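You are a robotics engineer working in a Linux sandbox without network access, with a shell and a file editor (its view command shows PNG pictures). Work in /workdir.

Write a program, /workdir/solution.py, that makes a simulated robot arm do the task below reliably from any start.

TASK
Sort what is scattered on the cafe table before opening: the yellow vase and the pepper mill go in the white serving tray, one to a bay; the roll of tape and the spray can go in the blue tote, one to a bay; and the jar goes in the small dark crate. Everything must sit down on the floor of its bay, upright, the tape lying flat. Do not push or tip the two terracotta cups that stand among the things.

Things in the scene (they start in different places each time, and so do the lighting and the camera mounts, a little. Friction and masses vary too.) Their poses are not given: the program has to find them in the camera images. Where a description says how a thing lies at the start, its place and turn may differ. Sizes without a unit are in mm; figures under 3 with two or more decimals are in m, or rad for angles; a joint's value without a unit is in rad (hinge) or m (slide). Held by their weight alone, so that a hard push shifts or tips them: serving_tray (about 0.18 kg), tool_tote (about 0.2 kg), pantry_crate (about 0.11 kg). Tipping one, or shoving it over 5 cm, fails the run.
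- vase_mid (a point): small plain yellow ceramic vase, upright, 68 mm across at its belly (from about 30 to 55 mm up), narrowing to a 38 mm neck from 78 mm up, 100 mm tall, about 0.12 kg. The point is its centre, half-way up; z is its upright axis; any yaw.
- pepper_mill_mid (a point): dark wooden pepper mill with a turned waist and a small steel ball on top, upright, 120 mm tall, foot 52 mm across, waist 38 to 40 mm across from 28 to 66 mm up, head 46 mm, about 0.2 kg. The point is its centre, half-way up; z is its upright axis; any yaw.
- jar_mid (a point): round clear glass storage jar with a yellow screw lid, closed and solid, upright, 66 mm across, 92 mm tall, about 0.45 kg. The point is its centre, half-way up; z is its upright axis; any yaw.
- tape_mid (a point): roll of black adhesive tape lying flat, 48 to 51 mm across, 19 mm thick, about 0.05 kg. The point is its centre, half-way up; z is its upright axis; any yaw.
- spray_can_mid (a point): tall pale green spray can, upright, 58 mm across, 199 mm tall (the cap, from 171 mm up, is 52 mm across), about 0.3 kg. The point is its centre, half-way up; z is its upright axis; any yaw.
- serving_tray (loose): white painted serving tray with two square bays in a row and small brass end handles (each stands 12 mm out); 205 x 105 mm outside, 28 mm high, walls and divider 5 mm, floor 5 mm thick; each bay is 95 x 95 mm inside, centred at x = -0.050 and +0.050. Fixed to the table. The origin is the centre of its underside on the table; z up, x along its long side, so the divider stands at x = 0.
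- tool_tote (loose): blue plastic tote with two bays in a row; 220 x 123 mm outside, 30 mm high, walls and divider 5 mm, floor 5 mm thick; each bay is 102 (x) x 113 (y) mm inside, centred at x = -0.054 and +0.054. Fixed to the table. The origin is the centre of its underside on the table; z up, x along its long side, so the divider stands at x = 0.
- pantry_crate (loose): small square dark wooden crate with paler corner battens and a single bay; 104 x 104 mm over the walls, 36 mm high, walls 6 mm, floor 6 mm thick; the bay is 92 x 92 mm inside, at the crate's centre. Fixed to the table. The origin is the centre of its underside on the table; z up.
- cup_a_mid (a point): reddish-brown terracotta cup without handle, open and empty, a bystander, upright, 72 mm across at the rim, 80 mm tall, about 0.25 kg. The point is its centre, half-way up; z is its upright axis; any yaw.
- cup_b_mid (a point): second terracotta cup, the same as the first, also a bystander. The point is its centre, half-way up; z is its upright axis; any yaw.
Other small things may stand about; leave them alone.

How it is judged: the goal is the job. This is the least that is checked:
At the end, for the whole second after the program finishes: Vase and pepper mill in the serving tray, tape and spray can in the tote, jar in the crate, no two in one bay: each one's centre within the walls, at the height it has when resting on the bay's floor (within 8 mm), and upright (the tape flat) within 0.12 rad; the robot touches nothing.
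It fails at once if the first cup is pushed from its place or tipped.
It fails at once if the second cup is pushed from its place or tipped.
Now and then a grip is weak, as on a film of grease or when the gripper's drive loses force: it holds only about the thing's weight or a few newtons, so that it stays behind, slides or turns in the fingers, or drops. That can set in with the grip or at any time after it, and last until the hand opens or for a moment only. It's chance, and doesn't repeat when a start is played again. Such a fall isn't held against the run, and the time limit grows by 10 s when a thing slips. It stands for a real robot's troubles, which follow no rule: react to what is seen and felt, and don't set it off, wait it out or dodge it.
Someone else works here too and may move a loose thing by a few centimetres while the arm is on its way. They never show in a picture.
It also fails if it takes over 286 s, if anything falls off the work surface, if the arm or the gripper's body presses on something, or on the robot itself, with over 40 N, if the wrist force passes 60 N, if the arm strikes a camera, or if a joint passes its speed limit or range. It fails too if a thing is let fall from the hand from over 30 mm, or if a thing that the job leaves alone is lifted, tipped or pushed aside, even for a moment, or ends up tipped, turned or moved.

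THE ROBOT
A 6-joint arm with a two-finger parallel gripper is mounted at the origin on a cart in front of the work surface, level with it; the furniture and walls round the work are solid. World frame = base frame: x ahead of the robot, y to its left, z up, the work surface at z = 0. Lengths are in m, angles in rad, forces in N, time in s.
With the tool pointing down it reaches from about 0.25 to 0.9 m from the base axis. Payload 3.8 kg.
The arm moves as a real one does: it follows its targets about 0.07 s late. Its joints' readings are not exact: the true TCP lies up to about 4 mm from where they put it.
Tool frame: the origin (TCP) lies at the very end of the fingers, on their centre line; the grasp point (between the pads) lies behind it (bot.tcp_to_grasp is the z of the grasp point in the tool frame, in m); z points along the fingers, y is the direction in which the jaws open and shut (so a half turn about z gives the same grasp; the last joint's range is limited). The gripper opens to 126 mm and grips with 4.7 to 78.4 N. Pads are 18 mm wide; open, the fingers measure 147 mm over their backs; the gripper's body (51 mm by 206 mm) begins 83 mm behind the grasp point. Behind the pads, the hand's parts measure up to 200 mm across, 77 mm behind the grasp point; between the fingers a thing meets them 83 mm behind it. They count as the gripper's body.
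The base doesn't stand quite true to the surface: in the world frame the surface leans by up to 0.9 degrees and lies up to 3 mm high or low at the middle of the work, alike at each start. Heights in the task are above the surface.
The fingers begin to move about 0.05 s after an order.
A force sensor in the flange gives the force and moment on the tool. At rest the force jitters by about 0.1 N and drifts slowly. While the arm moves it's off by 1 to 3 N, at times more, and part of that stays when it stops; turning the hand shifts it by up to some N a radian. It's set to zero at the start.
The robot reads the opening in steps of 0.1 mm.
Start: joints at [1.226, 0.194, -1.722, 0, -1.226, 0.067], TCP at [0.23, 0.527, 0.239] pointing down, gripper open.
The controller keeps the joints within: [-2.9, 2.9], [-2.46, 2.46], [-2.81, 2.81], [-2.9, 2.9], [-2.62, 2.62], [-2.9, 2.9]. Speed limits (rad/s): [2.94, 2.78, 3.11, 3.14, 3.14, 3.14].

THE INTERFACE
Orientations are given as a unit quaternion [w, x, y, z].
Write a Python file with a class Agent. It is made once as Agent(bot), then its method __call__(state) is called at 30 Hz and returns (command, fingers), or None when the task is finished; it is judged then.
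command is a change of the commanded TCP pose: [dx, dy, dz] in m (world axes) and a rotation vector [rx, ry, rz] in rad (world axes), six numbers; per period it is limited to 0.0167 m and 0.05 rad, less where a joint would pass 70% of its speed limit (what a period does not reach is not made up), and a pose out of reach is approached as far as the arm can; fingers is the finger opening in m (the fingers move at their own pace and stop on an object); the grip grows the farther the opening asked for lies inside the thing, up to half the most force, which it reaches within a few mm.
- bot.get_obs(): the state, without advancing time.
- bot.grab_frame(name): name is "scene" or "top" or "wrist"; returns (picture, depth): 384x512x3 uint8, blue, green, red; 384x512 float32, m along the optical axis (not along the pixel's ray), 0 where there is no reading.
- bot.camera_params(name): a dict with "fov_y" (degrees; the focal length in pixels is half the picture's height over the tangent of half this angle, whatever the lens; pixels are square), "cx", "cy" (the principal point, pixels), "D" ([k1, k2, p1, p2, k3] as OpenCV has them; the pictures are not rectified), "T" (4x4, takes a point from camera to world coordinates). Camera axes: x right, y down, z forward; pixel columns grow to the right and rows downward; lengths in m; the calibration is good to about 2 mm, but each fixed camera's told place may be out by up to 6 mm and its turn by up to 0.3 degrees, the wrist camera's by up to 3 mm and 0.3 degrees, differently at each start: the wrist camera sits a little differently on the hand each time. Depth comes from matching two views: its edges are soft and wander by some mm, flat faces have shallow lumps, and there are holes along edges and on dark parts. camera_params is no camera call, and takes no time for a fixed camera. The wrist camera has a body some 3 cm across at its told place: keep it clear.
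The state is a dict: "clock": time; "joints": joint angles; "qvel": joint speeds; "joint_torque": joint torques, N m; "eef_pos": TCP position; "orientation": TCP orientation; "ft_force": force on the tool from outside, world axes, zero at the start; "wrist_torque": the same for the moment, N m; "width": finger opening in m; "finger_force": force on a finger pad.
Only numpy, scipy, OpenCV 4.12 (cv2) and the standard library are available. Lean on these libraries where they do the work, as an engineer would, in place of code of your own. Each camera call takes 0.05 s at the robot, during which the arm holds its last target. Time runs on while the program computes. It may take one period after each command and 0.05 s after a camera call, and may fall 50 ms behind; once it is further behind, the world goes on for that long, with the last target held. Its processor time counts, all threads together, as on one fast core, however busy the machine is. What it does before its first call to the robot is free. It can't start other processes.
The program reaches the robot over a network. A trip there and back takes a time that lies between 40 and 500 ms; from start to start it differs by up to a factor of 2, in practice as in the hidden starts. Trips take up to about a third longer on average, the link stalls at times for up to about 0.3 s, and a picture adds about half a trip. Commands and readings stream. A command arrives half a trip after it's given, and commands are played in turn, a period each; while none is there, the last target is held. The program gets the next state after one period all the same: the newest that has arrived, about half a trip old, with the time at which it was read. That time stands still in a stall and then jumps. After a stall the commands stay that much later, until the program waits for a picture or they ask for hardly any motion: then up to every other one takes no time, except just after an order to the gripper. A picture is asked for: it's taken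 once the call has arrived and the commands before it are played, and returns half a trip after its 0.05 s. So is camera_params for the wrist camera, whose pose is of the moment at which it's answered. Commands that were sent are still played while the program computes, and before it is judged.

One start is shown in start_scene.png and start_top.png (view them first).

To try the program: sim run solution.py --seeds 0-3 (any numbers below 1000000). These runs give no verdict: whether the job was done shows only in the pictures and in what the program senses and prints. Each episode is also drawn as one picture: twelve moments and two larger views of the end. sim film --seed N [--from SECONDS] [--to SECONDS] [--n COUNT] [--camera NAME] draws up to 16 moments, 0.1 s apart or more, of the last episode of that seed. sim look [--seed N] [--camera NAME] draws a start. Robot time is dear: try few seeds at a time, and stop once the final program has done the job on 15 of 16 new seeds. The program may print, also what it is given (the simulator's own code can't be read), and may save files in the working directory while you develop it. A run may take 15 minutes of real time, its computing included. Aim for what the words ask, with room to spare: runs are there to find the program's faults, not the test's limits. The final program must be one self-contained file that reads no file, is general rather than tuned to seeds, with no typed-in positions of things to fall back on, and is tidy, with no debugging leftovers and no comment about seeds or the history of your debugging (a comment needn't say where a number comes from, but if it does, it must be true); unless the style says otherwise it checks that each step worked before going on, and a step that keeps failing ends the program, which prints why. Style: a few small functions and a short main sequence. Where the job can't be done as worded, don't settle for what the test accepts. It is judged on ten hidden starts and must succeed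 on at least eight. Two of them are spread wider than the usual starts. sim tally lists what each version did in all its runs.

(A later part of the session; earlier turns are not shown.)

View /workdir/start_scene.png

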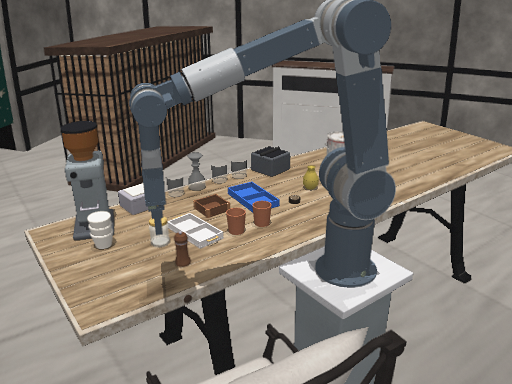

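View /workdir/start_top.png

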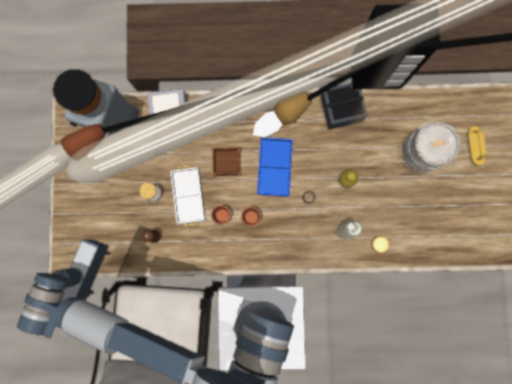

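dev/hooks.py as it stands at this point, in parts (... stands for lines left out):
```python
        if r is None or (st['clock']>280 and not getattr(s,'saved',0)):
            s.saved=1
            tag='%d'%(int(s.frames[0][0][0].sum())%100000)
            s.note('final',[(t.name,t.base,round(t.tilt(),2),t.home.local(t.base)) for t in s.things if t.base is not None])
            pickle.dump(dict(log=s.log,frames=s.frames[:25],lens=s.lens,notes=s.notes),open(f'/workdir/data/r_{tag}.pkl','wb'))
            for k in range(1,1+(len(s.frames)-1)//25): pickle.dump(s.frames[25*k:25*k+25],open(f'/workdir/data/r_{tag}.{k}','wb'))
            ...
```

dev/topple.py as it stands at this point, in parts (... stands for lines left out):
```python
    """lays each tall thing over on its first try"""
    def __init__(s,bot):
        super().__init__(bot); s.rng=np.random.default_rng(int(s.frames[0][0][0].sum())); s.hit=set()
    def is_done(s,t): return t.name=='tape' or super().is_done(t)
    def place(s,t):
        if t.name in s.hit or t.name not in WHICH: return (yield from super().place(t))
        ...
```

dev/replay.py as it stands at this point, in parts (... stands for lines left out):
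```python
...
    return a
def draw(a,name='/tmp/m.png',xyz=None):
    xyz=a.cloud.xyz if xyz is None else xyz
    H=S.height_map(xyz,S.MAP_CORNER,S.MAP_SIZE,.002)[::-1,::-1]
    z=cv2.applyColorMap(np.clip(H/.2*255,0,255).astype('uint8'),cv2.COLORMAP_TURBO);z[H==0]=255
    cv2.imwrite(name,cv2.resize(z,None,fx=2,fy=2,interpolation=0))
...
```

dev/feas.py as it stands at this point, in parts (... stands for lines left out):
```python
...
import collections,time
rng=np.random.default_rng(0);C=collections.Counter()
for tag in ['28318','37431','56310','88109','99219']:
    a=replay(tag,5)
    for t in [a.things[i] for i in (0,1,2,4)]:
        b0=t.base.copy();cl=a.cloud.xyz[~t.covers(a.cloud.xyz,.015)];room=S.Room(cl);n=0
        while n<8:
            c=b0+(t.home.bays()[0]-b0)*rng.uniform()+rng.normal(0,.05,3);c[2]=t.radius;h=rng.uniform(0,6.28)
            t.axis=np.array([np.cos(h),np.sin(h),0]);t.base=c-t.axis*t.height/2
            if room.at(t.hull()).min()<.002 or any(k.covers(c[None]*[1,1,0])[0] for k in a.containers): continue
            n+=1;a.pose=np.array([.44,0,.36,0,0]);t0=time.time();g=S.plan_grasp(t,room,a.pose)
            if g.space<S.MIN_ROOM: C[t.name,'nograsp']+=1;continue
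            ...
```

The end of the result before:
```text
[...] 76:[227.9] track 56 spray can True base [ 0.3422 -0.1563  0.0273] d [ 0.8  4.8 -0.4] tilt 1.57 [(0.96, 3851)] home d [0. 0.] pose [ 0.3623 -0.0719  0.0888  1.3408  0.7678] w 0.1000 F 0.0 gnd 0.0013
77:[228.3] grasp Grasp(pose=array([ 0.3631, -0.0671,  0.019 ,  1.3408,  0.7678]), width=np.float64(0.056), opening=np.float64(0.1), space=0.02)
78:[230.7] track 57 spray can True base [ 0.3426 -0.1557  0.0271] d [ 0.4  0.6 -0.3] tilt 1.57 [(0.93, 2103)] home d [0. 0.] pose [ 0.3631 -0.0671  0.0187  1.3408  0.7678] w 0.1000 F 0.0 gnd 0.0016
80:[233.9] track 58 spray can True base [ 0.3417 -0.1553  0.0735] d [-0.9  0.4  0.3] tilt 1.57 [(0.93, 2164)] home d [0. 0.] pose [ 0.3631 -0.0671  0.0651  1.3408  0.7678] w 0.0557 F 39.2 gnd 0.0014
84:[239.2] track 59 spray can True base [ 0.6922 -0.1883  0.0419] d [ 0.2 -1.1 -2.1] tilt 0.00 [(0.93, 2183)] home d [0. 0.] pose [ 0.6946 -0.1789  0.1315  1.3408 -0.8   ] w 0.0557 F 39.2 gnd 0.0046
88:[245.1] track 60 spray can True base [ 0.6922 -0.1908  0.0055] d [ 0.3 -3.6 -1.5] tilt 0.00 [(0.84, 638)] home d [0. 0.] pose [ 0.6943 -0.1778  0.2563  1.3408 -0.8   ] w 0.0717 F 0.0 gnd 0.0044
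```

```bash
cd /workdir; python3 - <<'E'
s=open('solution.py').read()
def rep(a,b):
    global s
    assert s.count(a)==1,a
    s=s.replace(a,b)
rep("""            if coloured(blob, self.colour).mean() < (0.05 if self.colour_from else 0.35):
""","""            if coloured(blob, self.colour).mean() < needed:
""")
rep("""        known = self.base is not None
        matches = []
        for blob""","""        known, matches = self.base is not None, []
        needed = 0.35 if not self.colour_from else 0.05 if np.isinf(within) else 0     # a lid may be hidden
        for blob""")
rep("""np.linspace(-0.075, 0, 5)),
             ([-0.026, 0, 0.026], np.linspace(-0.103, 0.103, 11), [-0.088, -0.13, -0.18]),
             ([0.057, 0.093], [-0.037, -0.001], [-0.162, -0.198]),
             ([-0.05, 0, 0.05], [-0.06, 0, 0.06], [-0.22, -0.3, -0.38])]""","""np.linspace(-0.075, 0, 6)),
             ([-0.026, 0.026], np.linspace(-0.103, 0.103, 11), np.linspace(-0.19, -0.088, 6)),
             ([0], np.linspace(-0.103, 0.103, 11), [-0.088]),
             ([0.057, 0.093], [-0.037, -0.001], [-0.162, -0.198]),
             ([-0.05, 0.05], [-0.06, -0.02, 0.02, 0.06], np.linspace(-0.4, -0.22, 5))]""")
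rep("""    def __init__(self, xyz):
        heights = height_map(xyz, MAP_CORNER, MAP_SIZE, self.CELL)
        self.distance = self.CELL * np.stack(
            [cv2.distanceTransform((heights <= level * self.STEP).astype(np.uint8), cv2.DIST_L2, 3)
""","""    def __init__(self, xyz, solids=()):
        \"\"\"Each of the solids, a set of points too, is filled out to a prism.\"\"\"
        self.heights = height_map(xyz, MAP_CORNER, MAP_SIZE, self.CELL)
        for solid in solids:
            outline = cv2.convexHull(((solid[:, :2] - MAP_CORNER) / self.CELL).astype(np.int32)[:, ::-1].copy())
            prism = cv2.fillConvexPoly(np.zeros_like(self.heights), outline, solid[:, 2].max() + 0.005)
            self.heights = np.maximum(self.heights, prism)
        self.distance = self.CELL * np.stack(
            [cv2.distanceTransform((self.heights <= level * self.STEP).astype(np.uint8), cv2.DIST_L2, 3)
""")
s=s.replace("self.heights","heights")
a=s.index("    def find_bystanders(");b=s.index("    def forget(")
s=s[:a]+'''    def note_bystanders(self):
        """Whatever stands clear of the things and containers is kept as a solid from now on."""
        for blob in blobs(self.unexplained(self.cloud), cell=0.006):
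            ours = [t.covers(blob.xyz, 0.035) for t in self.things] + [c.covers(blob.xyz, 0.02) for c in self.containers]
            if np.any(ours, axis=0).mean() < 0.7:
                self.bystanders.append(blob.xyz[~np.any([t.covers(blob.xyz, 0.015) for t in self.things], axis=0)])
        self.taken = Room(np.zeros((0, 3)), self.bystanders)

'''+s[b:]
rep("self.ground, self.bystanders = 0.0, Room(self.cloud.xyz)","self.ground, self.bystanders, self.taken = 0.0, [], Room(self.cloud.xyz)")
rep("self.bystanders = self.find_bystanders()","self.note_bystanders()")
rep("self.bystanders.at(cloud.xyz) > 0.007","self.taken.at(cloud.xyz) > 0.006")
rep("""    def room_without(self, thing):
        return Room(self.cloud.xyz[~thing.covers(self.cloud.xyz)])
""","""    def room(self, without=None):
        xyz = self.cloud.xyz
        return Room(xyz[~without.covers(xyz)] if without else xyz, self.bystanders)
""")
s=s.replace("self.room_without(thing)","self.room(without=thing)")
rep("plan_route(self.pose, goal, Room(self.cloud.xyz),","plan_route(self.pose, goal, self.room(),")
rep("room = Room(self.cloud.xyz)","room = self.room()")
rep("""        if space >= MIN_ROOM:
            return spot, goal
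    return None


def plan_lay""","""        if space >= MIN_ROOM + 0.01 * abs(goal[4]):
            return spot, goal
    return None


def plan_lay""")
open('solution.py','w').write(s)
E
cat > dev/press.py <<'E'

_B=Agent
class Agent(_B):
    """believes the thing hangs 20 mm higher than it does at the first set-down"""
    hit=()
    def lower(s,t,goal):
        if t.name not in s.hit:
            s.hit=(*s.hit,t.name); n=len(s.log)
            r=yield from super().lower(t,goal-[0,0,.02,0,0])
            yield from s.wait(1)
            print(t.name,r,'peak',max(np.linalg.norm(l[0]['ft_force']) for l in s.log[n:]),'F',min(l[0]['finger_force'] for l in s.log[n:-30]))
            return r
        return (yield from super().lower(t,goal))
E
dev/go.sh 17 dev/press.py
```

```text
seed 17: stopped at 29.99 s: the force at the wrist passed 60 N (29.99 s, 3.16 s of it while the program computed)
  peaks (forces smoothed over 0.04 s; joint_speed as a share of its limit): {'wrist_N': 64.78, 'joint_speed': 0.38}
seed 17 drawn, picture: /workdir/pics/film_24_17.png
1 run
```

```bash
cd /workdir; python3 - <<'E'
s=open('solution.py').read()
def rep(a,b):
    global s
    assert s.count(a)==1,a
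    s=s.replace(a,b)
a=s.index("    def lower(");b=s.index("    def place(")
s=s[:a]+'''    def ease_grip(self):
        """Slackens the grip, so that a thing that meets the floor early slides up between the pads."""
        for _ in range(2 * RATE):
            self.opening = max(self.opening, self.state["width"] - LIGHT_SQUEEZE)
            if self.state["finger_force"] < LIGHT_GRIP:
                return
            yield np.zeros(6)

    def lower(self, thing, goal):
        """Lowers the thing onto its spot and lets go. Returns False, still holding, if it had to stop."""
        def down_to(gap, speed):
            return self.carry(thing, raised(goal, np.clip(self.pose[2], goal[2], goal[2] + gap)), speed)

        if not ((yield from down_to(1.0, SLOW)) and (yield from down_to(0.022, SLOW))):
            return False
        yield from self.ease_grip()
        if not (yield from down_to(0.0, SLOW / 3)):
            yield from self.set_jaws(self.hold.width - SQUEEZE)
            return False
        yield from self.wait(0.3)
        self.hold, self.opening = None, self.hold.width + 2 * RELEASE_GAP
        return True

'''+s[b:]
rep("SQUEEZE = 0.018                         # how far inside a thing the jaws are sent","SQUEEZE, LIGHT_SQUEEZE = 0.018, 0.0003  # how far inside a thing the jaws are sent")
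rep("FIRM_GRIP, BUMP_FORCE = 25.0, 12.0      # N","FIRM_GRIP, LIGHT_GRIP, BUMP_FORCE = 25.0, 19.0, 12.0    # N")
open('solution.py','w').write(s)
E
dev/go.sh 17 dev/press.py
```

```text
seed 17: stopped at 31.99 s: the force at the wrist passed 60 N (31.99 s, 3.01 s of it while the program computed)
  peaks (forces smoothed over 0.04 s; joint_speed as a share of its limit): {'wrist_N': 61.13, 'joint_speed': 0.38}
seed 17 drawn, picture: /workdir/pics/film_25_17.png
1 run
```

```bash
cd /workdir; python3 - <<'E'
s=open('solution.py').read()
def rep(a,b):
    global s
    assert s.count(a)==1,a
    s=s.replace(a,b)
a=s.index("    def ease_grip(");b=s.index("    def place(")
s=s[:a]+'''    def lower(self, thing, goal):
        """Lowers the thing onto its spot and lets go. Returns False, still holding, if it had to stop.

        The last stretch is so slow that an early touch is felt in time, despite the link's delay.
        """
        for gap, speed in ((np.inf, SLOW), (0.022, SLOW), (0, CREEP)):
            if not (yield from self.carry(thing, raised(goal, np.clip(self.pose[2], goal[2], goal[2] + gap)), speed)):
                return False
        self.hold, self.opening = None, self.hold.width + 2 * RELEASE_GAP
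        return True

'''+s[b:]
rep("SQUEEZE, LIGHT_SQUEEZE = 0.018, 0.0003  # how far","SQUEEZE = 0.018                         # how far")
rep("FIRM_GRIP, LIGHT_GRIP, BUMP_FORCE = 25.0, 19.0, 12.0    # N","FIRM_GRIP, BUMP, TOUCH = 25.0, 12.0, 7.0        # N")
rep("FAST, CARRY, SLOW = 0.4, 0.16, 0.08     # top speeds, m/s","FAST, CARRY, SLOW, CREEP = 0.4, 0.16, 0.08, 0.008       # top speeds, m/s")
rep("""before["ft_force"]) > BUMP_FORCE:""","""before["ft_force"]) > limit:""")
rep("""        start, before = self.pose, self.state
""","""        start, before, limit = self.pose, self.state, BUMP if speed > CREEP else TOUCH
""")
open('solution.py','w').write(s)
E
dev/go.sh 17 dev/press.py
```

```text
seed 17: ran (148.71 s, 11.57 s of it while the program computed)
  peaks (forces smoothed over 0.04 s; joint_speed as a share of its limit): {'wrist_N': 44.83, 'joint_speed': 0.37}
  printed:
    [31.9] vase False peak 39.629605519046976 F 37.6240590983798
    [38.3] vase: in the tray
    [59.1] pepper mill False peak 44.46990185499327 F 39.1785647713769
    [63.5] pepper mill: in the tray
    [83.2] jar False peak 40.43816162934029 F 39.19364527142534
    [87.5] jar: in the crate
    [104.7] tape False peak 45.34814777951419 F 39.1971043121157
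    [108.7] tape: in the tote
    [131.7] spray can False peak 40.96258234365097 F 38.45262170420028
    [136.1] spray can: in the tote
    [146.7] done: everything sits in its bay
    tag 27225 offsets [[4, 2, -2], [1, 0, 0], [5, 1, 0], [-1, 1, -1], [0, 3, 0]]
seed 17 drawn, picture: /workdir/pics/film_26_17.png
1 run
```

```bash
cd /workdir; cp solution.py dev/solution_v1.py; cat > solution.py <<'E'
"""Sorts five things on the cafe table into a tray, a tote and a crate.

All measuring is done with the wrist camera: things are fitted as solids of revolution,
containers by their rims, and whatever else is seen is an obstacle. Things are carried low and
around the others, so that a slip is a short fall onto a free place. The main sequence is
Agent.run, at the end.

Lengths are in m, heights from the table top as last seen. A hand pose is (x, y, z, yaw, tilt):
the fingertips' place, the turn about the vertical, and the lean about the level jaw axis.
"""
from collections import namedtuple

import cv2
import numpy as np
from scipy import ndimage
from scipy.optimize import least_squares
from scipy.spatial import cKDTree
from scipy.spatial.transform import Rotation

RATE = 30
UP = np.array([0.0, 0.0, 1.0])
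MAP_CORNER, MAP_SIZE = np.array([0.12, -0.75]), np.array([0.84, 1.5])
SURVEY = np.array([(0.37, 0.32, 0.36, 0, 0), (0.55, 0.27, 0.36, 0, -0.35), (0.55, -0.27, 0.36, 0, -0.35),
                   (0.37, -0.32, 0.36, 0, 0), (0.4, 0.0, 0.36, 0, 0)])
TRAVEL_HEIGHT, MAX_HEIGHT = 0.25, 0.42
FAST, CARRY, SLOW, CREEP = 0.4, 0.16, 0.08, 0.007       # top speeds, m/s
FIRM_GRIP, BUMP, TOUCH = 25.0, 12.0, 7.0                # forces, N
FULL_OPENING, PAD_LENGTH, BODY_FRONT = 0.126, 0.0525, 0.0255
SQUEEZE = 0.018                     # how far inside a thing the jaws are sent
RELEASE_GAP = 0.008                 # between each pad and the thing on letting go
MIN_ROOM, GOOD_ROOM = 0.004, 0.02   # between the hand and an obstacle
SLANT = 0.8                         # between the fingers and a lying thing's axis, rad
UPRIGHT = 0.1                       # the most that an upright thing may lean, rad
MAX_TRIES = 5

Cloud = namedtuple("Cloud", "xyz hsv")
Grasp = namedtuple("Grasp", "pose width opening space")
Hold = namedtuple("Hold", "base axis width")    # a held thing's pose in the tool frame


class Setback(Exception):
    """A step did not work."""


# ---------------------------------------------------------------- point clouds

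COLOURS = {
    "yellow": lambda h, s, v: (h >= 15) & (h <= 38) & (s > 80),
    "brown": lambda h, s, v: ((h <= 17) | (h >= 170)) & (s > 55),
    "blue": lambda h, s, v: (h >= 95) & (h <= 130) & (s > 70),
    "pale": lambda h, s, v: s < 65,
    "dark": lambda h, s, v: v < 125,
    "wood": lambda h, s, v: (h >= 11) & (h <= 24) & (s > 45) & (s < 140),
}


def coloured(cloud, colour):
    return COLOURS[colour](*cloud.hsv.T)


def select(cloud, mask):
    return Cloud(cloud.xyz[mask], cloud.hsv[mask])


def on_map(xyz):
    return ((xyz[:, :2] > MAP_CORNER) & (xyz[:, :2] < MAP_CORNER + MAP_SIZE - 0.001)).all(axis=1)


def covered(xyz, items, margin=0.009):
    return np.any([item.covers(xyz, margin) for item in items], axis=0)


def cylindrical(xyz, base, axis):
    axial = (xyz - base) @ axis
    return np.c_[np.linalg.norm(xyz - base - np.outer(axial, axis), axis=1), axial]


def thinned(cloud):
    """One point to a small voxel, and none of the strays."""
    voxels = np.floor(cloud.xyz / 0.002 + 1024).astype(np.int64) @ [1 << 24, 1 << 12, 1]
    cloud = select(cloud, np.unique(voxels, return_index=True)[1])
    return select(cloud, cKDTree(cloud.xyz).query(cloud.xyz, k=[7])[0][:, 0] < 0.006)


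def height_map(xyz, cell, corner=MAP_CORNER, size=MAP_SIZE):
    heights = np.zeros(np.round(size / cell).astype(int), np.float32)
    index = np.floor((xyz[:, :2] - corner) / cell).astype(int)
    inside = ((index >= 0) & (index < heights.shape)).all(axis=1)
    np.maximum.at(heights, tuple(index[inside].T), xyz[inside, 2].astype(np.float32))
    return heights


def blobs(cloud, cell=0.004):
    """The parts of the cloud that hang together, seen from above."""
    labels, _ = ndimage.label(height_map(cloud.xyz, cell), np.ones((3, 3)))
    label = labels[tuple(np.floor((cloud.xyz[:, :2] - MAP_CORNER) / cell).astype(int).T)]
    return [select(cloud, label == n) for n in np.flatnonzero(np.bincount(label) >= 80)]


def table_plane(cloud):
    """The table top's normal and a point on it; unchanged if too little of it shows."""
    xyz = cloud.xyz[coloured(cloud, "wood") & on_map(cloud.xyz) & (abs(cloud.xyz[:, 2]) < 0.02)][::7]
    if len(xyz) < 300:
        return UP, np.zeros(3)
    terms = np.c_[xyz[:, :2], np.ones(len(xyz))]
    near = abs(xyz[:, 2] - np.median(xyz[:, 2])) < 0.008
    for tolerance in (0.004, 0.002, 0.002):
        plane = np.linalg.lstsq(terms[near], xyz[near, 2], rcond=None)[0]
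        near = abs(terms @ plane - xyz[:, 2]) < tolerance
    normal = np.r_[-plane[:2], 1]
    return normal / np.linalg.norm(normal), xyz[near].mean(axis=0)


class WristCamera:
    """Turns wrist pictures into points, without the hand and without the soft depth edges."""

    def __init__(self, bot):
        self.bot = bot
        lens, state = bot.camera_params("wrist"), bot.get_obs()
        to_tool = Rotation.from_quat(state["orientation"], scalar_first=True).inv()
        self.turn = to_tool * Rotation.from_matrix(lens["T"][:3, :3])
        self.place = to_tool.apply(lens["T"][:3, 3] - state["eef_pos"])
        focal = 192 / np.tan(np.radians(lens["fov_y"]) / 2)
        self.matrix = np.array([[focal, 0, lens["cx"]], [0, focal, lens["cy"]], [0, 0, 1]])
        pixels = np.dstack(np.meshgrid(np.arange(512.0), np.arange(384.0))).reshape(-1, 1, 2)
        rays = cv2.undistortPoints(pixels, self.matrix, np.asarray(lens["D"])).reshape(-1, 2)
        self.rays = self.turn.apply(np.c_[rays, np.ones(len(rays))])
        self.centre_on_hand()

    def centre_on_hand(self):
        """Corrects the camera's told place by where it sees the open, red pads and the hand's body."""
        picture, depth = self.bot.grab_frame("wrist")
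        x, y, z = (self.rays * depth.reshape(-1, 1) + self.place).T
        blue, _, red = picture.reshape(-1, 3).T.astype(int)
        pads = (red > blue + 4) & (abs(x) < 0.012) & (abs(abs(y) - FULL_OPENING / 2) < 0.007) & (abs(z + 0.04) < 0.04)
        faces = [x[(z > -0.125) & (z < -0.11) & (abs(y) < 0.04)], y[pads & (y > 0)], y[pads & (y < 0)]]
        if min(map(len, faces)) > 30:
            front, left, right = map(np.median, faces)
            error = [front - BODY_FRONT, (left + right) / 2, np.percentile(z[pads], 2) + PAD_LENGTH]
            self.place -= np.clip(error, -0.004, 0.004)

    def grab(self):
        """The points in the tool frame, the depth picture, and the robot's state."""
        picture, depth = self.bot.grab_frame("wrist")
        state = self.bot.get_obs()
        xyz = self.rays * depth.reshape(-1, 1) + self.place
        x, y, z = xyz.T
        behind_pad = abs(y) - state["width"] / 2
        finger = (behind_pad > -0.001) & (behind_pad < 0.014) & (abs(x) < 0.015) & (z < 0.002)
        hand = (finger | ((z < -0.082) & (abs(x) < 0.032))) & (depth.ravel() > 0)
        hand = cv2.dilate(hand.reshape(depth.shape).astype(np.uint8), np.ones((9, 9)))
        farthest = cv2.dilate(depth, np.ones((3, 3)))
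        filled = np.where(depth > 0, depth, farthest)
        good = (depth > 0) & (hand == 0) & (farthest - cv2.erode(filled, np.ones((3, 3))) < 0.04 * depth)
        cloud = Cloud(xyz, cv2.cvtColor(picture, cv2.COLOR_BGR2HSV).reshape(-1, 3))
        return select(cloud, good.ravel()), filled, state

    def hidden(self, xyz, depth):
        """Which points, given in the tool frame, a depth picture tells nothing about."""
        u, v, z = (self.turn.inv().apply(xyz - self.place) @ self.matrix.T).T
        u, v = (np.round(w / np.maximum(z, 1e-3)).astype(int) for w in (u, v))
        in_view = (z > 0) & (u >= 0) & (u < 512) & (v >= 0) & (v < 384)
        return ~in_view | (depth[v.clip(0, 383), u.clip(0, 511)] < z - 0.01)


# ---------------------------------------------------------------- containers and things

class Container:
    """An open box with one or two bays along its x axis. Sizes are given in mm."""

    def __init__(self, name, colour, size, wall, bay_xs):
        self.name, self.colour = name, colour
        self.half, self.height = np.array(size[:2]) / 2000, size[2] / 1000
        self.wall = self.floor = wall / 1000
        self.bay_xs = np.array(bay_xs) / 1000
        self.centre, self.yaw = None, 0.0

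    def bays(self):
        """The centres of the bays' floors, the one farthest from the robot first."""
        along = np.array([np.cos(self.yaw), np.sin(self.yaw)])
        spots = [np.r_[self.centre + x * along, self.floor] for x in self.bay_xs]
        return sorted(spots, key=lambda spot: -np.linalg.norm(spot))

    def wall_distance(self, x, y):
        """The distance from the nearest wall's centre line, in the container's own frame."""
        dx, dy = abs(x) - self.half[0] + self.wall / 2, abs(y) - self.half[1] + self.wall / 2
        outer = abs(np.maximum(dx, dy))
        return np.minimum(outer, np.maximum(abs(x), dy)) if len(self.bay_xs) > 1 else outer

    def covers(self, xyz, margin):
        x, y, z = Rotation.from_euler("z", -self.yaw).apply(xyz - np.r_[self.centre, 0]).T
        floor = (abs(x) < self.half[0]) & (abs(y) < self.half[1]) & (z < self.floor + 0.006)
        return floor | ((self.wall_distance(x, y) < margin) & (z < self.height + 0.005))

    def locate(self, cloud):
        """Matches the rim's outline to the cloud, near the last known pose if there is one."""
        cell, reach, known = 0.002, 68, self.centre is not None
        rim = coloured(cloud, self.colour) & (abs(cloud.xyz[:, 2] - self.height + 0.003) < 0.007)
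        corner, size = (self.centre - 0.21, np.full(2, 0.42)) if known else (MAP_CORNER, MAP_SIZE)
        seen = (height_map(cloud.xyz[rim], cell, corner, size) > 0).astype(np.float32)
        x, y = np.mgrid[-reach:reach + 1, -reach:reach + 1] * cell
        matches = []
        for yaw in self.yaw + np.arange(-12, 13) * 0.035 if known else np.arange(-30, 30) * np.pi / 60:
            cos, sin = np.cos(yaw), np.sin(yaw)
            outline = np.exp(-(self.wall_distance(cos * x + sin * y, cos * y - sin * x) / 0.004) ** 2)
            score = cv2.matchTemplate(seen, (outline / outline.sum()).astype(np.float32), cv2.TM_CCORR)
            centres = corner + (np.dstack(np.indices(score.shape)) + reach + 0.5) * cell
            if known:
                score -= 2 * np.linalg.norm(centres - self.centre, axis=2) + 0.1 * abs(yaw - self.yaw)
            matches.append((score.max(), yaw, centres.reshape(-1, 2)[score.argmax()]))
        share, yaw, centre = max(matches, key=lambda match: match[0])
        if share > 0.2:
            self.centre, self.yaw = centre, yaw
        return share > 0.2


class Thing:
    """A solid of revolution, posed by the centre of its base and its axis. Sizes are given in mm.

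    mark: its telling colour and the height where that begins.
    grips: (height, width) for the grasp along its axis, and then for those across it.
    outline: (radius, height) corners.
    """

    def __init__(self, name, home, mark, grips, outline):
        self.name, self.home = name, home
        self.colour, self.colour_from = mark[0], mark[1] / 1000
        self.grips, self.outline = np.array(grips) / 1000, np.array(outline) / 1000
        self.radius, self.height = self.outline.max(axis=0)
        self.surface = cKDTree(np.vstack([np.linspace(a, b, 2 + int(np.linalg.norm(b - a) / 0.0004))
                                          for a, b in zip(self.outline, self.outline[1:])]))
        self.base, self.axis, self.tries = None, UP, 0

    def centre(self):
        return self.base + self.axis * self.height / 2

    def tilt(self):
        return np.arccos(np.clip(self.axis[2], -1, 1))

    def hull(self, base=None, axis=None):
        """Points on rings around its outline, at its own pose unless another is given."""
        base, axis = (self.base, self.axis) if base is None else (base, axis)
        angle = np.linspace(0, 2 * np.pi, 12, endpoint=False)
        rings = np.vstack([np.c_[r * np.cos(angle), r * np.sin(angle), np.full(12, z)]
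                           for r, z in self.outline if r > 0.012])
        return base + Rotation.align_vectors([axis], [UP])[0].apply(rings)

    def covers(self, xyz, margin=0.008):
        radial, axial = cylindrical(xyz, self.base, self.axis).T
        return (radial < self.radius + margin) & (abs(axial - self.height / 2) < self.height / 2 + margin)

    def is_home(self):
        """Whether it stands upright on the floor of one of its bays."""
        offsets = self.base - np.array(self.home.bays())
        inside = (np.hypot(*offsets.T[:2]) < 0.075 - self.radius) & (abs(offsets[:, 2]) < 0.006)
        return self.tilt() < UPRIGHT and inside.any()

    def fit(self, blob, base, axis, free):
        """Refines a pose, its axis too if that is free. Returns the share of the blob explained, and the pose."""
        sample = blob.xyz[::1 + len(blob.xyz) // 300]
        across = Rotation.align_vectors([axis], [UP])[0].as_matrix()[:, :2]

        def pose(p):
            turned = axis + across @ p[3:] / self.height if free else axis
            turned = turned / np.linalg.norm(turned)
            return base + p[:3] + (axis - turned) * self.height / 2, turned

        found = pose(least_squares(lambda p: self.surface.query(cylindrical(sample, *pose(p)))[0],
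                                   np.zeros(5 if free else 3), loss="cauchy", f_scale=0.003,
                                   x_scale=0.01, ftol=1e-3, max_nfev=25).x)
        local = cylindrical(blob.xyz, *found)
        match = np.exp(-(self.surface.query(local)[0] / 0.005) ** 2)
        match[coloured(blob, self.colour) & (local[:, 1] < self.colour_from - 0.005)] = 0
        above_table = self.hull(*found)[:, 2].min() > -0.008
        return (match.mean() if above_table else 0.0), *found

    def best_pose(self, blob):
        """Tries it upright and as it was; any other pose has to explain the blob clearly better."""
        top = np.percentile(blob.xyz[:, 2], 99)
        crown = blob.xyz[blob.xyz[:, 2] > top - 0.02, :2].mean(axis=0)
        best = self.fit(blob, np.r_[crown, top - self.height], UP, free=False)
        if self.base is None:
            return best
        as_before = self.fit(blob, self.base, self.axis, free=False)
        if as_before[0] > best[0] - (0.06 if self.tilt() < UPRIGHT else 0):
            best = as_before
        starts = [best[1:]]
        if best[0] < 0.7:
            middle = np.r_[blob.xyz[:, :2].mean(axis=0), top - self.radius]
            lying = [np.array([np.cos(yaw), np.sin(yaw), 0]) for yaw in np.arange(8) * np.pi / 4]
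            starts += [(middle - axis * self.height / 2, axis) for axis in lying]
        turned = max((self.fit(blob, *start, free=True) for start in starts), key=lambda fit: fit[0])
        return turned if turned[0] > best[0] + 0.06 else best

    def locate(self, cloud, within=np.inf):
        """Takes the pose of the best matching blob within a distance of where it was last."""
        known, matches = self.base is not None, []
        colour_needed = 0.35 if not self.colour_from else 0.05 if np.isinf(within) else 0   # a lid may be hidden
        for blob in blobs(cloud):
            near = not known or np.linalg.norm((blob.xyz.mean(axis=0) - self.centre())[:2]) < within
            if near and coloured(blob, self.colour).mean() >= colour_needed:
                share, base, axis = self.best_pose(blob)
                if share > 0.5 and (known or abs(base[2]) < 0.008):
                    matches.append(((share - 0.45) * len(blob.xyz), base, axis))
        if matches:
            _, self.base, self.axis = max(matches, key=lambda match: match[0])
        return bool(matches)


def make_job():
    """The things, in the order in which they are best taken, and their containers."""
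    tray = Container("tray", "pale", (205, 105, 28), 5, (-50, 50))
    tote = Container("tote", "blue", (220, 123, 30), 5, (-54, 54))
    crate = Container("crate", "brown", (104, 104, 36), 6, (0,))
    things = [
        Thing("vase", tray, ("yellow", 0), [(34, 64), (44, 64), (86, 38)],
              [(0, 0), (24, 0), (31, 15), (34, 30), (34, 52), (27, 66), (19, 78), (17, 90), (19, 100), (0, 100)]),
        Thing("pepper mill", tray, ("brown", 0), [(55, 44), (48, 39), (90, 44)],
              [(0, 0), (26, 0), (26, 10), (20, 28), (19, 48), (20, 66), (23, 85), (23, 100), (18, 108),
               (6, 111), (5, 118), (0, 120)]),
        Thing("jar", crate, ("yellow", 72), [(40, 66), (50, 66)],
              [(0, 0), (33, 0), (33, 46), (33, 92), (0, 92)]),
        Thing("tape", tote, ("dark", 0), [(7, 49), (10, 49)],
              [(17, 0), (24.5, 0), (24.5, 19), (17, 19), (17, 0)]),
        Thing("spray can", tote, ("pale", 0), [(132, 55), (100, 56), (130, 55)],
              [(0, 0), (29, 0), (29, 45), (29, 90), (29, 135), (27, 165), (25, 180), (23, 199), (11, 199),
               (0, 190), (0, 181), (22, 181)]),
    ]
    return things, [tray, tote, crate]


# ---------------------------------------------------------------- hand, arm and free room

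def turn_of(poses):
    yaw, tilt = poses[..., 3], poses[..., 4]
    return Rotation.from_euler("ZYX", np.stack([yaw, tilt, np.full_like(yaw, np.pi)], axis=-1))


def placed_points(poses, points):
    """Tool-frame points at each of the poses: (poses, points, 3)."""
    return points @ turn_of(poses).as_matrix().transpose(0, 2, 1) + poses[:, None, :3]


def raised(pose, height):
    return np.r_[pose[:2], height, pose[3:]]


def apart(a, b):
    """The level distance between two poses or points."""
    return np.linalg.norm(a[:2] - b[:2])


def close_to(a, b, distance, angle):
    return apart(a, b) < distance and abs(a - b)[3:].max() < angle


def poses_around(yaw, tilt):
    """Hand poses at the origin, ten degrees apart, on both sides of a yaw."""
    return np.array([[0, 0, 0, yaw + n * np.pi / 18, tilt] for n in range(-30, 31)])


def fingertip_floor(poses):
    """The least height over a surface at which the fingers' corners are safely clear of it."""
    return 0.004 + 0.009 * abs(np.sin(poses[:, 4]))


def hand_points(opening):
    """Points that outline the fingers, the body, the camera and the wrist, in the tool frame."""
    inner, outer, along_body = opening / 2, opening / 2 + 0.011, np.linspace(-0.103, 0.103, 11)
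    parts = [([-0.009, 0.009], [-outer, -inner, inner, outer], np.linspace(-0.075, 0, 6)),
             ([-0.026, 0.026], along_body, np.linspace(-0.19, -0.088, 6)),
             ([0], along_body, [-0.088]),
             ([0.057, 0.093], [-0.037, -0.001], [-0.162, -0.198]),
             ([-0.04, 0.04], [-0.04, 0, 0.04], [-0.22, -0.26]),
             ([-0.09, 0.09], np.linspace(-0.09, 0.09, 5), [-0.3, -0.35, -0.4])]
    return np.vstack([np.stack(np.meshgrid(*part), axis=-1).reshape(-1, 3) for part in parts])


def arm_joints(poses):
    """The joint angles at each of the poses, elbow up; the link lengths were fitted to the arm's readings."""
    shoulder, upper, fore, hand, shoulder_offset, wrist_offset = 0.3096, 0.4598, 0.5157, 0.3479, 0.0154, 0.054
    tool = turn_of(poses)
    wrist_axis = np.zeros((len(poses), 3))
    for _ in range(4):
        x, y, z = (poses[:, :3] - hand * tool.apply(UP) + wrist_offset * wrist_axis - shoulder * UP).T
        out = np.sqrt(np.maximum(x * x + y * y - shoulder_offset ** 2, 1e-6))
        pan = np.arctan2(y, x) - np.arctan2(shoulder_offset, out)
        elbow = np.arccos(np.clip((out ** 2 + z ** 2 - upper ** 2 - fore ** 2) / (2 * upper * fore), -1, 1))
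        lift = np.arctan2(out, z) - np.arctan2(fore * np.sin(elbow), upper + fore * np.cos(elbow))
        forearm = Rotation.from_euler("ZY", np.c_[pan, lift + elbow])
        roll, bend, spin = (forearm.inv() * tool * Rotation.from_euler("z", np.pi)).as_euler("ZYZ").T
        wrist_axis = forearm.apply(np.c_[-np.sin(roll), np.cos(roll), np.zeros_like(roll)])
    return np.c_[pan, lift, -elbow, roll, -bend, spin]


def reachable(poses):
    """Which poses are clear of the joint limits, the straight elbow and the straight wrist."""
    joints = arm_joints(poses)
    in_range = (joints > [-2.0, -1.0, -2.72, -2.0, -2.3, -2.7]) & (joints < [2.0, 1.6, -0.4, 2.0, -0.35, 2.7])
    unwound = abs(poses[:, 3] - joints[:, 0] + joints[:, 5]) < np.pi
    return in_range.all(axis=1) & unwound


class Room:
    """How far a point is, sideways, from the nearest obstacle that reaches up to it."""
    CELL, STEP, LEVELS, HEADROOM = 0.003, 0.004, 56, 0.005

    def __init__(self, xyz, solids=()):
        """Each of the solids, a set of points too, is filled out to a prism."""
        heights = height_map(xyz, self.CELL)
        for solid in solids:
            outline = cv2.convexHull(((solid[:, :2] - MAP_CORNER) / self.CELL)[:, ::-1].astype(np.int32, order="C"))
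            prism = cv2.fillConvexPoly(np.zeros_like(heights), outline, solid[:, 2].max() + self.HEADROOM)
            heights = np.maximum(heights, prism)
        cells = [cv2.distanceTransform((heights <= level * self.STEP).astype(np.uint8), cv2.DIST_L2, 3)
                 for level in range(self.LEVELS)]
        self.distance = (np.stack(cells).clip(0, 100) - 0.5) * self.CELL

    def at(self, xyz):
        """Obstacles that pass the top level count as endlessly tall."""
        index = ((xyz - np.r_[MAP_CORNER, self.HEADROOM]) / [self.CELL, self.CELL, self.STEP]).astype(int)
        index = index.clip(0, np.roll(self.distance.shape, -1) - 1)
        return self.distance[index[..., 2], index[..., 0], index[..., 1]]

    def around(self, poses, points):
        return self.at(placed_points(poses, points)).min(axis=1)


# ---------------------------------------------------------------- planning

def roomiest(poses, room, points, hand):
    """Of the reachable poses, one with room that asks little turning of the hand; and the room it has."""
    space = np.where(reachable(poses), room.around(poses, points), -1)
    there = np.array([close_to(pose, hand, 0.02, 0.01) for pose in poses])
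    merit = np.minimum(space, 1.5 * GOOD_ROOM) * (1 + there) - 0.003 * abs(poses[:, 3] - hand[3])
    best = (merit + (space >= MIN_ROOM)).argmax()
    return poses[best], space[best]


def grasp_options(thing, yaw):
    """Sets of hand poses that grasp the thing, the best set first, each with the width gripped.

    A lying thing is taken at a slant, so that it can be stood up, or failing that from above.
    """
    tilt, heading = thing.tilt(), np.arctan2(thing.axis[1], thing.axis[0])
    if tilt < UPRIGHT:
        height, width = thing.grips[0]
        yield poses_around(yaw, 0) + np.r_[thing.base + thing.axis * height, 0, 0], width
        return
    along = [(0, thing.grips[0])] if tilt < 0.9 else []
    across = [(slant, grip) for slant in (SLANT, 1.0, 1.15, np.pi / 2) if slant < tilt + 0.5 for grip in thing.grips[1:]]
    for slant, (height, width) in along + across:
        poses = np.array([[0, 0, 0, heading + n * np.pi, (tilt - slant) * (-1) ** n] for n in range(-2, 3)])
        poses[:, :3] = thing.base + thing.axis * height + (0.012 if slant else 0) * turn_of(poses).apply(UP)
        poses[:, 2] = np.maximum(poses[:, 2], thing.home.floor + fingertip_floor(poses))
        yield poses, width


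def plan_grasp(thing, room, hand):
    """The first grasp whose fingers pass the thing and its neighbours with ease, else the roomiest."""
    grasps = []
    for poses, width in grasp_options(thing, hand[3]):
        for gap in (GOOD_ROOM, 0.013, 0.008):
            opening = width + 2 * gap + 0.004
            pose, space = roomiest(poses, room, hand_points(opening), hand)
            grasps.append(Grasp(pose, width, opening, min(space, gap)))
        if max(grasp.space for grasp in grasps) >= 0.008:
            break
    return max(grasps, key=lambda grasp: grasp.space)


def plan_standing(hold, spots, room, hand):
    """The first spot where the held thing can be stood upright, and the hand pose for that."""
    poses = poses_around(hand[3], -np.arctan2(hold.axis[0], -hold.axis[2]))
    for spot in spots:
        poses[:, :3] = spot + 0.002 * UP - turn_of(poses).apply(hold.base)
        poses[:, 2] = np.maximum(poses[:, 2], spot[2] + fingertip_floor(poses))
        goal, space = roomiest(poses, room, hand_points(hold.width + 2 * RELEASE_GAP), hand)
        if space >= MIN_ROOM + 0.01 * abs(goal[4]):
            return spot, goal
    return None


def plan_lying(thing, hold, spots, room, hand):
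    """The first spot where the held thing can lie with room for a slanted grasp, and the hand pose."""
    lean = np.arctan2(hold.axis[0], -hold.axis[2])
    poses = poses_around(hand[3], np.copysign(np.pi / 2, lean) - lean)
    hull, open_hand = thing.hull(hold.base, hold.axis), hand_points(0.1)
    poses[:, 2] = 0.002 - placed_points(poses[:1], hull)[..., 2].min()
    for spot in spots:
        poses[:, :2] = spot[:2]
        slanted = poses + [0, 0, 0, 0, np.copysign(np.pi / 2 - SLANT, lean)]
        usable = poses[reachable(slanted) & (room.around(slanted, open_hand) > 0.012)]
        if len(usable):
            goal, space = roomiest(usable, room, np.vstack([open_hand, hull]), hand)
            if space > 0.012:
                return spot, goal
    return None


def plan_route(start, goal, room, points, lowest):
    """Corners of a level way from above start to above goal: low, short, and over as little as may be."""
    vias = np.vstack([(start + goal)[:2] / 2, np.mgrid[0.25:0.8:0.05, -0.55:0.56:0.05].reshape(2, -1).T])
    first, second = (np.linalg.norm(vias - end[:2], axis=1) + 1e-3 for end in (start, goal))
    lengths = first + second
    vias = np.c_[vias, start[2:] + np.outer(first / lengths, (goal - start)[2:])]
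    at_ends = room.around(np.array([raised(start, lowest), raised(goal, lowest)]), points).min()
    wanted = np.clip(0.8 * at_ends, MIN_ROOM, GOOD_ROOM)
    for height in np.minimum(lowest + np.array([0, 0.01, 0.025, 0.05, 0.08, 0.12, 0.17, 0.22]), MAX_HEIGHT):
        options = []
        for n in np.argsort(lengths)[:70]:
            poses = np.vstack([np.linspace(start, vias[n], 20), np.linspace(vias[n], goal, 20)])
            poses[:, 2] = height
            xyz = placed_points(poses, points)
            space = room.at(xyz).min(axis=1)
            if space.min() >= wanted and xyz[..., 2].min() > 0.02:
                over = room.at(poses[:, :3] * [1, 1, 0]) < 0.045
                options.append((lengths[n] * (1 + 2 * over.mean() + 2 * (space < 0.04).mean()), n, poses))
        for _, n, poses in sorted(options):
            if reachable(poses).all():
                return [raised(pose, height) for pose in ([start, vias[n], goal] if n else [start, goal])]
    raise Setback("there is no free way")


# ---------------------------------------------------------------- the robot

class Agent:
    """Each step is a generator that yields one motion command per period."""

    def __init__(self, bot):
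        self.things, self.containers = make_job()
        self.cloud = Cloud(np.zeros((0, 3)), np.zeros((0, 3), np.uint8))
        self.ground, self.bystanders, self.taken = 0.0, [], Room(self.cloud.xyz)
        self.opening, self.hold, self.pose = FULL_OPENING, None, np.zeros(5)
        self.camera, self.state = WristCamera(bot), bot.get_obs()
        self.take_up_pose()
        self.steps = self.run()

    def __call__(self, state):
        self.state = state
        command = next(self.steps, None)
        return None if command is None else (command, self.opening)

    # ---- moving

    def measured(self):
        turn = Rotation.from_quat(self.state["orientation"], scalar_first=True)
        return self.state["eef_pos"] - self.ground * UP, turn

    def take_up_pose(self):
        """Takes the measured pose for the commanded one."""
        place, self.turn = self.measured()
        yaw, tilt, _ = self.turn.as_euler("ZYX")
        self.pose = np.r_[place, np.unwrap([self.pose[3], yaw])[1], tilt]

    def move(self, goal, speed, guarded=False):
        """Moves in a straight line. Returns False if it stopped for a failing grip or a bump."""
        start, before, limit = self.pose, self.state, BUMP if speed > CREEP else TOUCH
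        joint_travel = abs(np.diff(arm_joints(np.linspace(start, goal, 11)), axis=0)).max() * 10
        seconds = max(np.linalg.norm(goal[:3] - start[:3]) / speed, joint_travel / 1.6,
                      np.linalg.norm(goal[3:] - start[3:]) / 1.2)
        pace = np.convolve(np.ones(int(seconds * RATE) + 1), np.hanning(12 if seconds > 0.05 else 5))
        for share in np.cumsum(pace) / pace.sum():
            if self.hold and (self.state["width"] < before["width"] - 0.003
                              or self.state["finger_force"] < 0.4 * before["finger_force"]):
                return False
            if guarded and np.linalg.norm(self.state["ft_force"] - before["ft_force"]) > limit:
                yield from self.move(np.r_[self.measured()[0], self.pose[3:]], FAST / 2)
                return False
            pose = start + share * (goal - start)
            command = np.r_[(pose - self.pose)[:3], (turn_of(pose) * self.turn.inv()).as_rotvec()]
            self.pose, self.turn = pose, turn_of(pose)
            yield command
        return True

    def rise_clear(self):
        """Lifts the empty hand above everything and points it down."""
        yield from self.move(raised(self.pose, max(self.pose[2], TRAVEL_HEIGHT)), FAST)
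        yield from self.move(np.r_[self.pose[:4], 0], FAST)

    def travel(self, goal):
        """Takes the empty hand to a pose, above everything unless it is only a small shift."""
        if not close_to(goal, self.pose, 0.015, 0.4):
            yield from self.rise_clear()
            for corner in plan_route(self.pose, goal, self.room(), hand_points(self.opening), self.pose[2]):
                yield from self.move(corner, FAST)
        yield from self.move(goal, FAST / 2)

    def set_jaws(self, opening):
        """Orders an opening and waits until the fingers have reached it or stopped on something."""
        self.opening, widths = opening, {}
        for _ in range(3 * RATE):
            yield np.zeros(6)
            widths[self.state["clock"]] = width = self.state["width"]
            still = len(widths) > 8 and np.ptp(list(widths.values())[-8:]) < 0.0003
            if abs(width - opening) < 0.001 or (opening < width and still and self.state["finger_force"] > 0.2):
                return

    # ---- seeing

    def look(self):
        """Takes a picture at rest, levels it, adds it to the map, and returns what stands on the table in it."""
        yield from np.zeros((8, 6))
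        view, depth, self.state = self.camera.grab()
        place, turn = self.measured()
        if np.linalg.norm(place - self.pose[:3]) > 0.006 and abs(self.state["qvel"]).max() < 0.03:
            self.take_up_pose()
        normal, point = table_plane(Cloud(turn.apply(view.xyz) + place, view.hsv))
        rise = place[2] - normal @ (place - point)
        place, turn = place - rise * UP, Rotation.align_vectors([UP], [normal])[0] * turn
        self.ground, self.pose = self.ground + rise, raised(self.pose, self.pose[2] - rise)
        view = Cloud(turn.apply(view.xyz) + place, view.hsv)
        view = thinned(select(view, on_map(view.xyz) & (view.xyz[:, 2] > 0.01)))
        kept = select(self.cloud, self.camera.hidden(turn.inv().apply(self.cloud.xyz - place), depth))
        self.cloud = thinned(Cloud(*map(np.vstack, zip(view, kept))))
        return view

    def unexplained(self, cloud, thing=None):
        """The cloud without the containers, the bystanders and the things other than this one."""
        others = [other for other in self.things if other is not thing and other.base is not None]
        return select(cloud, ~covered(cloud.xyz, self.containers + others) & (self.taken.at(cloud.xyz) > 0.006))

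    def note_bystanders(self):
        """Whatever stands clear of the things and containers is kept as a solid from now on."""
        for xyz, _ in blobs(self.unexplained(self.cloud), cell=0.006):
            if (covered(xyz, self.things, 0.035) | covered(xyz, self.containers, 0.02)).mean() < 0.7:
                self.bystanders.append(xyz[~covered(xyz, self.things, 0.015)])
        self.taken = Room(np.zeros((0, 3)), self.bystanders)

    def forget(self, thing):
        self.cloud = select(self.cloud, ~thing.covers(self.cloud.xyz))

    def room(self, without=None):
        xyz = self.cloud.xyz
        return Room(xyz[~without.covers(xyz)] if without else xyz, self.bystanders)

    def track(self, thing):
        """Looks afresh at a thing and at the containers near it. Returns whether it was found."""
        self.forget(thing)
        view = yield from self.look()
        for container in self.containers:
            if apart(container.centre, thing.centre()) < 0.17:
                container.locate(view)
        return thing.locate(self.unexplained(view, thing), within=0.1)

    def survey(self):
        """Looks over the whole table, from other places if need be, until everything is found."""
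        yield from self.rise_clear()
        for shift in ([0, 0, 0, 0, 0], [-0.05, 0.07, 0, 0.4, 0], [0.05, -0.07, 0, -0.4, 0]):
            for pose in SURVEY * [1, np.copysign(1, self.pose[1]), 1, 1, 1] + shift:
                yield from self.move(pose, FAST)
                yield from self.look()
            missing = ([container for container in self.containers if not container.locate(self.cloud)]
                       or [thing for thing in self.things if not thing.locate(self.unexplained(self.cloud, thing))])
            if not missing:
                return
        raise Setback(f"the {missing[0].name} is nowhere to be seen")

    # ---- choosing

    def free_bays(self, thing):
        others = np.vstack([other.hull() for other in self.things if other is not thing])
        return [bay for bay in thing.home.bays() if np.linalg.norm((others - bay)[:, :2], axis=1).min() > 0.042]

    def free_table_spots(self, thing, room):
        """Free places on the table, nearest first, beginning with the one under the held thing."""
        grid = np.mgrid[0.3:0.7:0.04, -0.48:0.49:0.04, 0:1].reshape(3, -1).T
        spots = np.vstack([thing.centre() * [1, 1, 0], grid])
        margins = np.r_[0.006, np.full(len(grid), GOOD_ROOM)]
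        free = (room.at(spots) > thing.radius + margins) & ~covered(spots, self.containers)
        return sorted(spots[free], key=lambda spot: apart(spot, self.pose))

    def plan_set_down(self, thing, room, urgent):
        """Upright in a bay, else upright on the table, else lying; the nearest spot if it is urgent."""
        table = self.free_table_spots(thing, room)
        spots = self.free_bays(thing) + table
        if urgent:
            spots.sort(key=lambda spot: apart(spot, self.pose))
        can_stand = -self.hold.axis[2] > 0.3
        plan = ((can_stand and plan_standing(self.hold, spots, room, self.pose))
                or plan_lying(thing, self.hold, table, room, self.pose))
        if not plan:
            raise Setback("there is nowhere to put it")
        return plan

    def next_thing(self):
        """The first unsorted thing that has a free bay and is easy to grasp, else the least hemmed in."""
        def ease(thing):
            space = plan_grasp(thing, self.room(without=thing), self.pose).space
            return space >= MIN_ROOM, bool(self.free_bays(thing)), thing.tilt() < UPRIGHT, min(space, 0.012)

        return max((thing for thing in self.things if not thing.is_home()), key=ease, default=None)

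    # ---- picking

    def approach(self, thing):
        """Brings the open fingers over the thing, following it if it has been moved."""
        for looks in range(5):
            grasp = plan_grasp(thing, self.room(without=thing), self.pose)
            if grasp.space < MIN_ROOM:
                raise Setback("there is no room for the fingers")
            self.opening = grasp.opening
            arrived = looks and close_to(grasp.pose, self.pose, 0.015, 0.4)
            yield from self.travel(raised(grasp.pose, max(thing.hull()[:, 2].max(), grasp.pose[2]) + 0.03))
            if arrived:
                return grasp
            if not (yield from self.track(thing)) or thing.is_home():
                raise Setback("it is not where it was")
        raise Setback("it does not stay in one place")

    def pick(self, thing):
        grasp = yield from self.approach(thing)
        yield from self.set_jaws(grasp.opening)
        if not (yield from self.move(grasp.pose, SLOW, guarded=True)):
            raise Setback("the fingers met something on the way down")
        before = thing.centre()
        if (yield from self.track(thing)) and np.linalg.norm(thing.centre() - before) > 0.007:
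            raise Setback("it is not between the fingers")
        yield from self.set_jaws(grasp.width - SQUEEZE)
        width, force = self.state["width"], self.state["finger_force"]
        if abs(width - grasp.width) > 0.012 or force < FIRM_GRIP:
            self.opening = grasp.opening
            raise Setback(f"a poor grip, {force:.0f} N at {width * 1000:.0f} mm")
        self.note_hold(thing)
        lift = max(thing.home.height + 0.015 - thing.hull()[:, 2].min(), 0.02)
        yield from self.carry(thing, raised(self.pose, self.pose[2] + lift), SLOW)

    def note_hold(self, thing):
        to_tool = self.turn.inv()
        self.hold = Hold(to_tool.apply(thing.base - self.pose[:3]), to_tool.apply(thing.axis), self.state["width"])
        self.forget(thing)

    # ---- placing

    def carry(self, thing, goal, speed):
        """Moves the hand, and with it the thing's expected pose."""
        arrived = yield from self.move(goal, speed, guarded=True)
        thing.base, thing.axis = self.pose[:3] + self.turn.apply(self.hold.base), self.turn.apply(self.hold.axis)
        return arrived

    def check_hold(self, thing):
        """Looks at the thing in the hand. Returns whether it is held firmly and sits as it did."""
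        before = self.hold
        seen = yield from self.track(thing)
        if self.state["width"] < self.opening + 0.002:
            self.hold, self.opening = None, 2 * (thing.radius + RELEASE_GAP)
            raise Setback("it slipped out of the fingers")
        if seen:
            self.note_hold(thing)
        self.forget(thing)
        slid = abs((self.hold.base - before.base) @ before.axis) > 0.007
        turned = self.hold.axis @ before.axis < np.cos(0.2)
        return not slid and not turned and self.state["finger_force"] > FIRM_GRIP

    def bring_over(self, thing, spot, goal, room):
        """Carries the thing towards a spot. A long way ends short, for a look before any wall is crossed."""
        points = np.vstack([hand_points(self.hold.width), thing.hull(self.hold.base, self.hold.axis)])
        lowest = max(goal[2] - spot[2] + thing.home.height + 0.012, self.pose[2])
        short = 0.14 if apart(self.pose, goal) > 0.22 else 0
        for corner in plan_route(self.pose, goal, room, points, lowest):
            way = [pose for pose in np.linspace(self.pose, corner, 50) if apart(pose, goal) >= short]
            if not way or not (yield from self.carry(thing, way[-1], CARRY)) or len(way) < 50:
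                return

    def lower(self, thing, goal):
        """Lowers the thing onto its spot and lets go. Returns False, still holding, if it had to stop.

        The last stretch is so slow that an early touch is felt in time, despite the link's delay.
        """
        for gap, speed in ((np.inf, SLOW), (0.022, SLOW), (0, CREEP)):
            height = np.clip(self.pose[2], goal[2], goal[2] + gap)
            if not (yield from self.carry(thing, raised(goal, height), speed)):
                return False
        self.hold, self.opening = None, self.hold.width + 2 * RELEASE_GAP
        return True

    def place(self, thing):
        """Stands the thing in its bay, or on the nearest free spot once the grip is unsteady.

        Returns what to blame if it is then not found in its bay.
        """
        urgent = False
        for _ in range(10):
            urgent |= not (yield from self.check_hold(thing))
            room = self.room()
            spot, goal = self.plan_set_down(thing, room, urgent)
            if not close_to(goal, self.pose, 0.01, 0.3):
                yield from self.bring_over(thing, spot, goal, room)
            elif (yield from self.lower(thing, goal)):
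                return "the grip was unsteady" if urgent else "it does not sit in its bay yet"
        raise Setback("it could not be set down")

    def back_off(self, thing):
        """Opens the jaws, rises, and finds the thing again."""
        yield from self.set_jaws(self.opening)
        yield from self.move(raised(self.pose, max(self.pose[2], thing.hull()[:, 2].max() + 0.05)), FAST / 3)
        if not (yield from self.track(thing)) or thing.tilt() > UPRIGHT:
            yield from self.survey()

    # ---- the job

    def sort(self, thing):
        """One try at getting the thing into its bay."""
        try:
            yield from self.pick(thing)
            trouble = yield from self.place(thing)
        except Setback as why:
            if self.hold:
                raise Setback(f"the {thing.name} is still in the hand: {why}") from why
            trouble = why
        yield from self.back_off(thing)
        print(f"{thing.name}: {'in the ' + thing.home.name if thing.is_home() else trouble}")
        thing.tries += 1
        if thing.tries >= MAX_TRIES and not thing.is_home():
            raise Setback(f"the {thing.name} failed {thing.tries} times")

    def run(self):
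        try:
            yield from self.survey()
            self.note_bystanders()
            while thing := self.next_thing():
                yield from self.sort(thing)
                if all(each.is_home() for each in self.things):
                    yield from self.survey()
            print("done: everything sits in its bay")
        except Setback as why:
            print(f"stopped: {why}")
E
sed -i "s/,t.home.local(t.base))/)/" dev/hooks.py
sed -i "s/    def is_done(s,t): return t.name=='tape' or super().is_done(t)//; s/^WHICH=.*/WHICH=('vase','pepper mill','jar','spray can')\n_ih=Thing.is_home\nThing.is_home=lambda t: t.name=='tape' or _ih(t)/" dev/topple.py
sed -i 's/S.height_map(xyz,S.MAP_CORNER,S.MAP_SIZE,.002)/S.height_map(xyz,.002)/' dev/replay.py
sed -i 's/k.covers(c\[None\]\*\[1,1,0\])/k.covers(c[None]*[1,1,0],.009)/; s/room=S.Room(cl)/room=S.Room(cl,a.bystanders)/; s/a=replay(tag,5)/a=replay(tag,5);print(len(a.bystanders))/' dev/feas.py
awk 'length>120{print FILENAME": "FNR}' solution.py; python3 dev/feas.py; python3 -c "
import solution as S,numpy as np
e=S.Cloud(np.zeros((0,3)),np.zeros((0,3),np.uint8));print(S.thinned(e),S.blobs(e))
t,c=S.make_job();c[0].centre=np.array([.5,0]);print(c[0].locate(e),S.covered(e.xyz,c[:1]),t[0].locate(e))
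print(S.reachable(S.poses_around(0,0)+[.5,0,.1,0,0]).astype(int))"
```

```text
solution.py: 451
11
11
14
11
12
('jar', '0.8 table') 14
('jar', '1.0 table') 9
('jar', '1.2 table') 5
('jar', '1.6 table') 9
('jar', 'nograsp') 3
('pepper mill', '0.8 bay') 20
('pepper mill', '1.0 bay') 6
('pepper mill', '1.2 bay') 1
('pepper mill', '1.6 table') 7
('pepper mill', 'nograsp') 6
('spray can', '0.8 bay') 18
('spray can', '1.0 bay') 7
('spray can', '1.2 bay') 2
('spray can', '1.6 table') 8
('spray can', 'nograsp') 5
('vase', '0.8 bay') 19
('vase', '1.0 bay') 1
('vase', '1.0 table') 3
('vase', '1.2 bay') 6
('vase', '1.2 table') 2
('vase', '1.6 table') 8
('vase', 'nograsp') 1
Cloud(xyz=array([], shape=(0, 3), dtype=float64), hsv=array([], shape=(0, 3), dtype=uint8)) []
False [] False
[0 0 0 0 0 0 0 0 0 0 0 0 0 0 0 1 1 1 1 1 1 1 1 1 1 1 1 1 1 1 1 1 1 1 1 1 1
 1 1 1 1 1 1 1 1 1 0 0 0 0 0 0 0 0 0 0 0 0 0 0 0]
```

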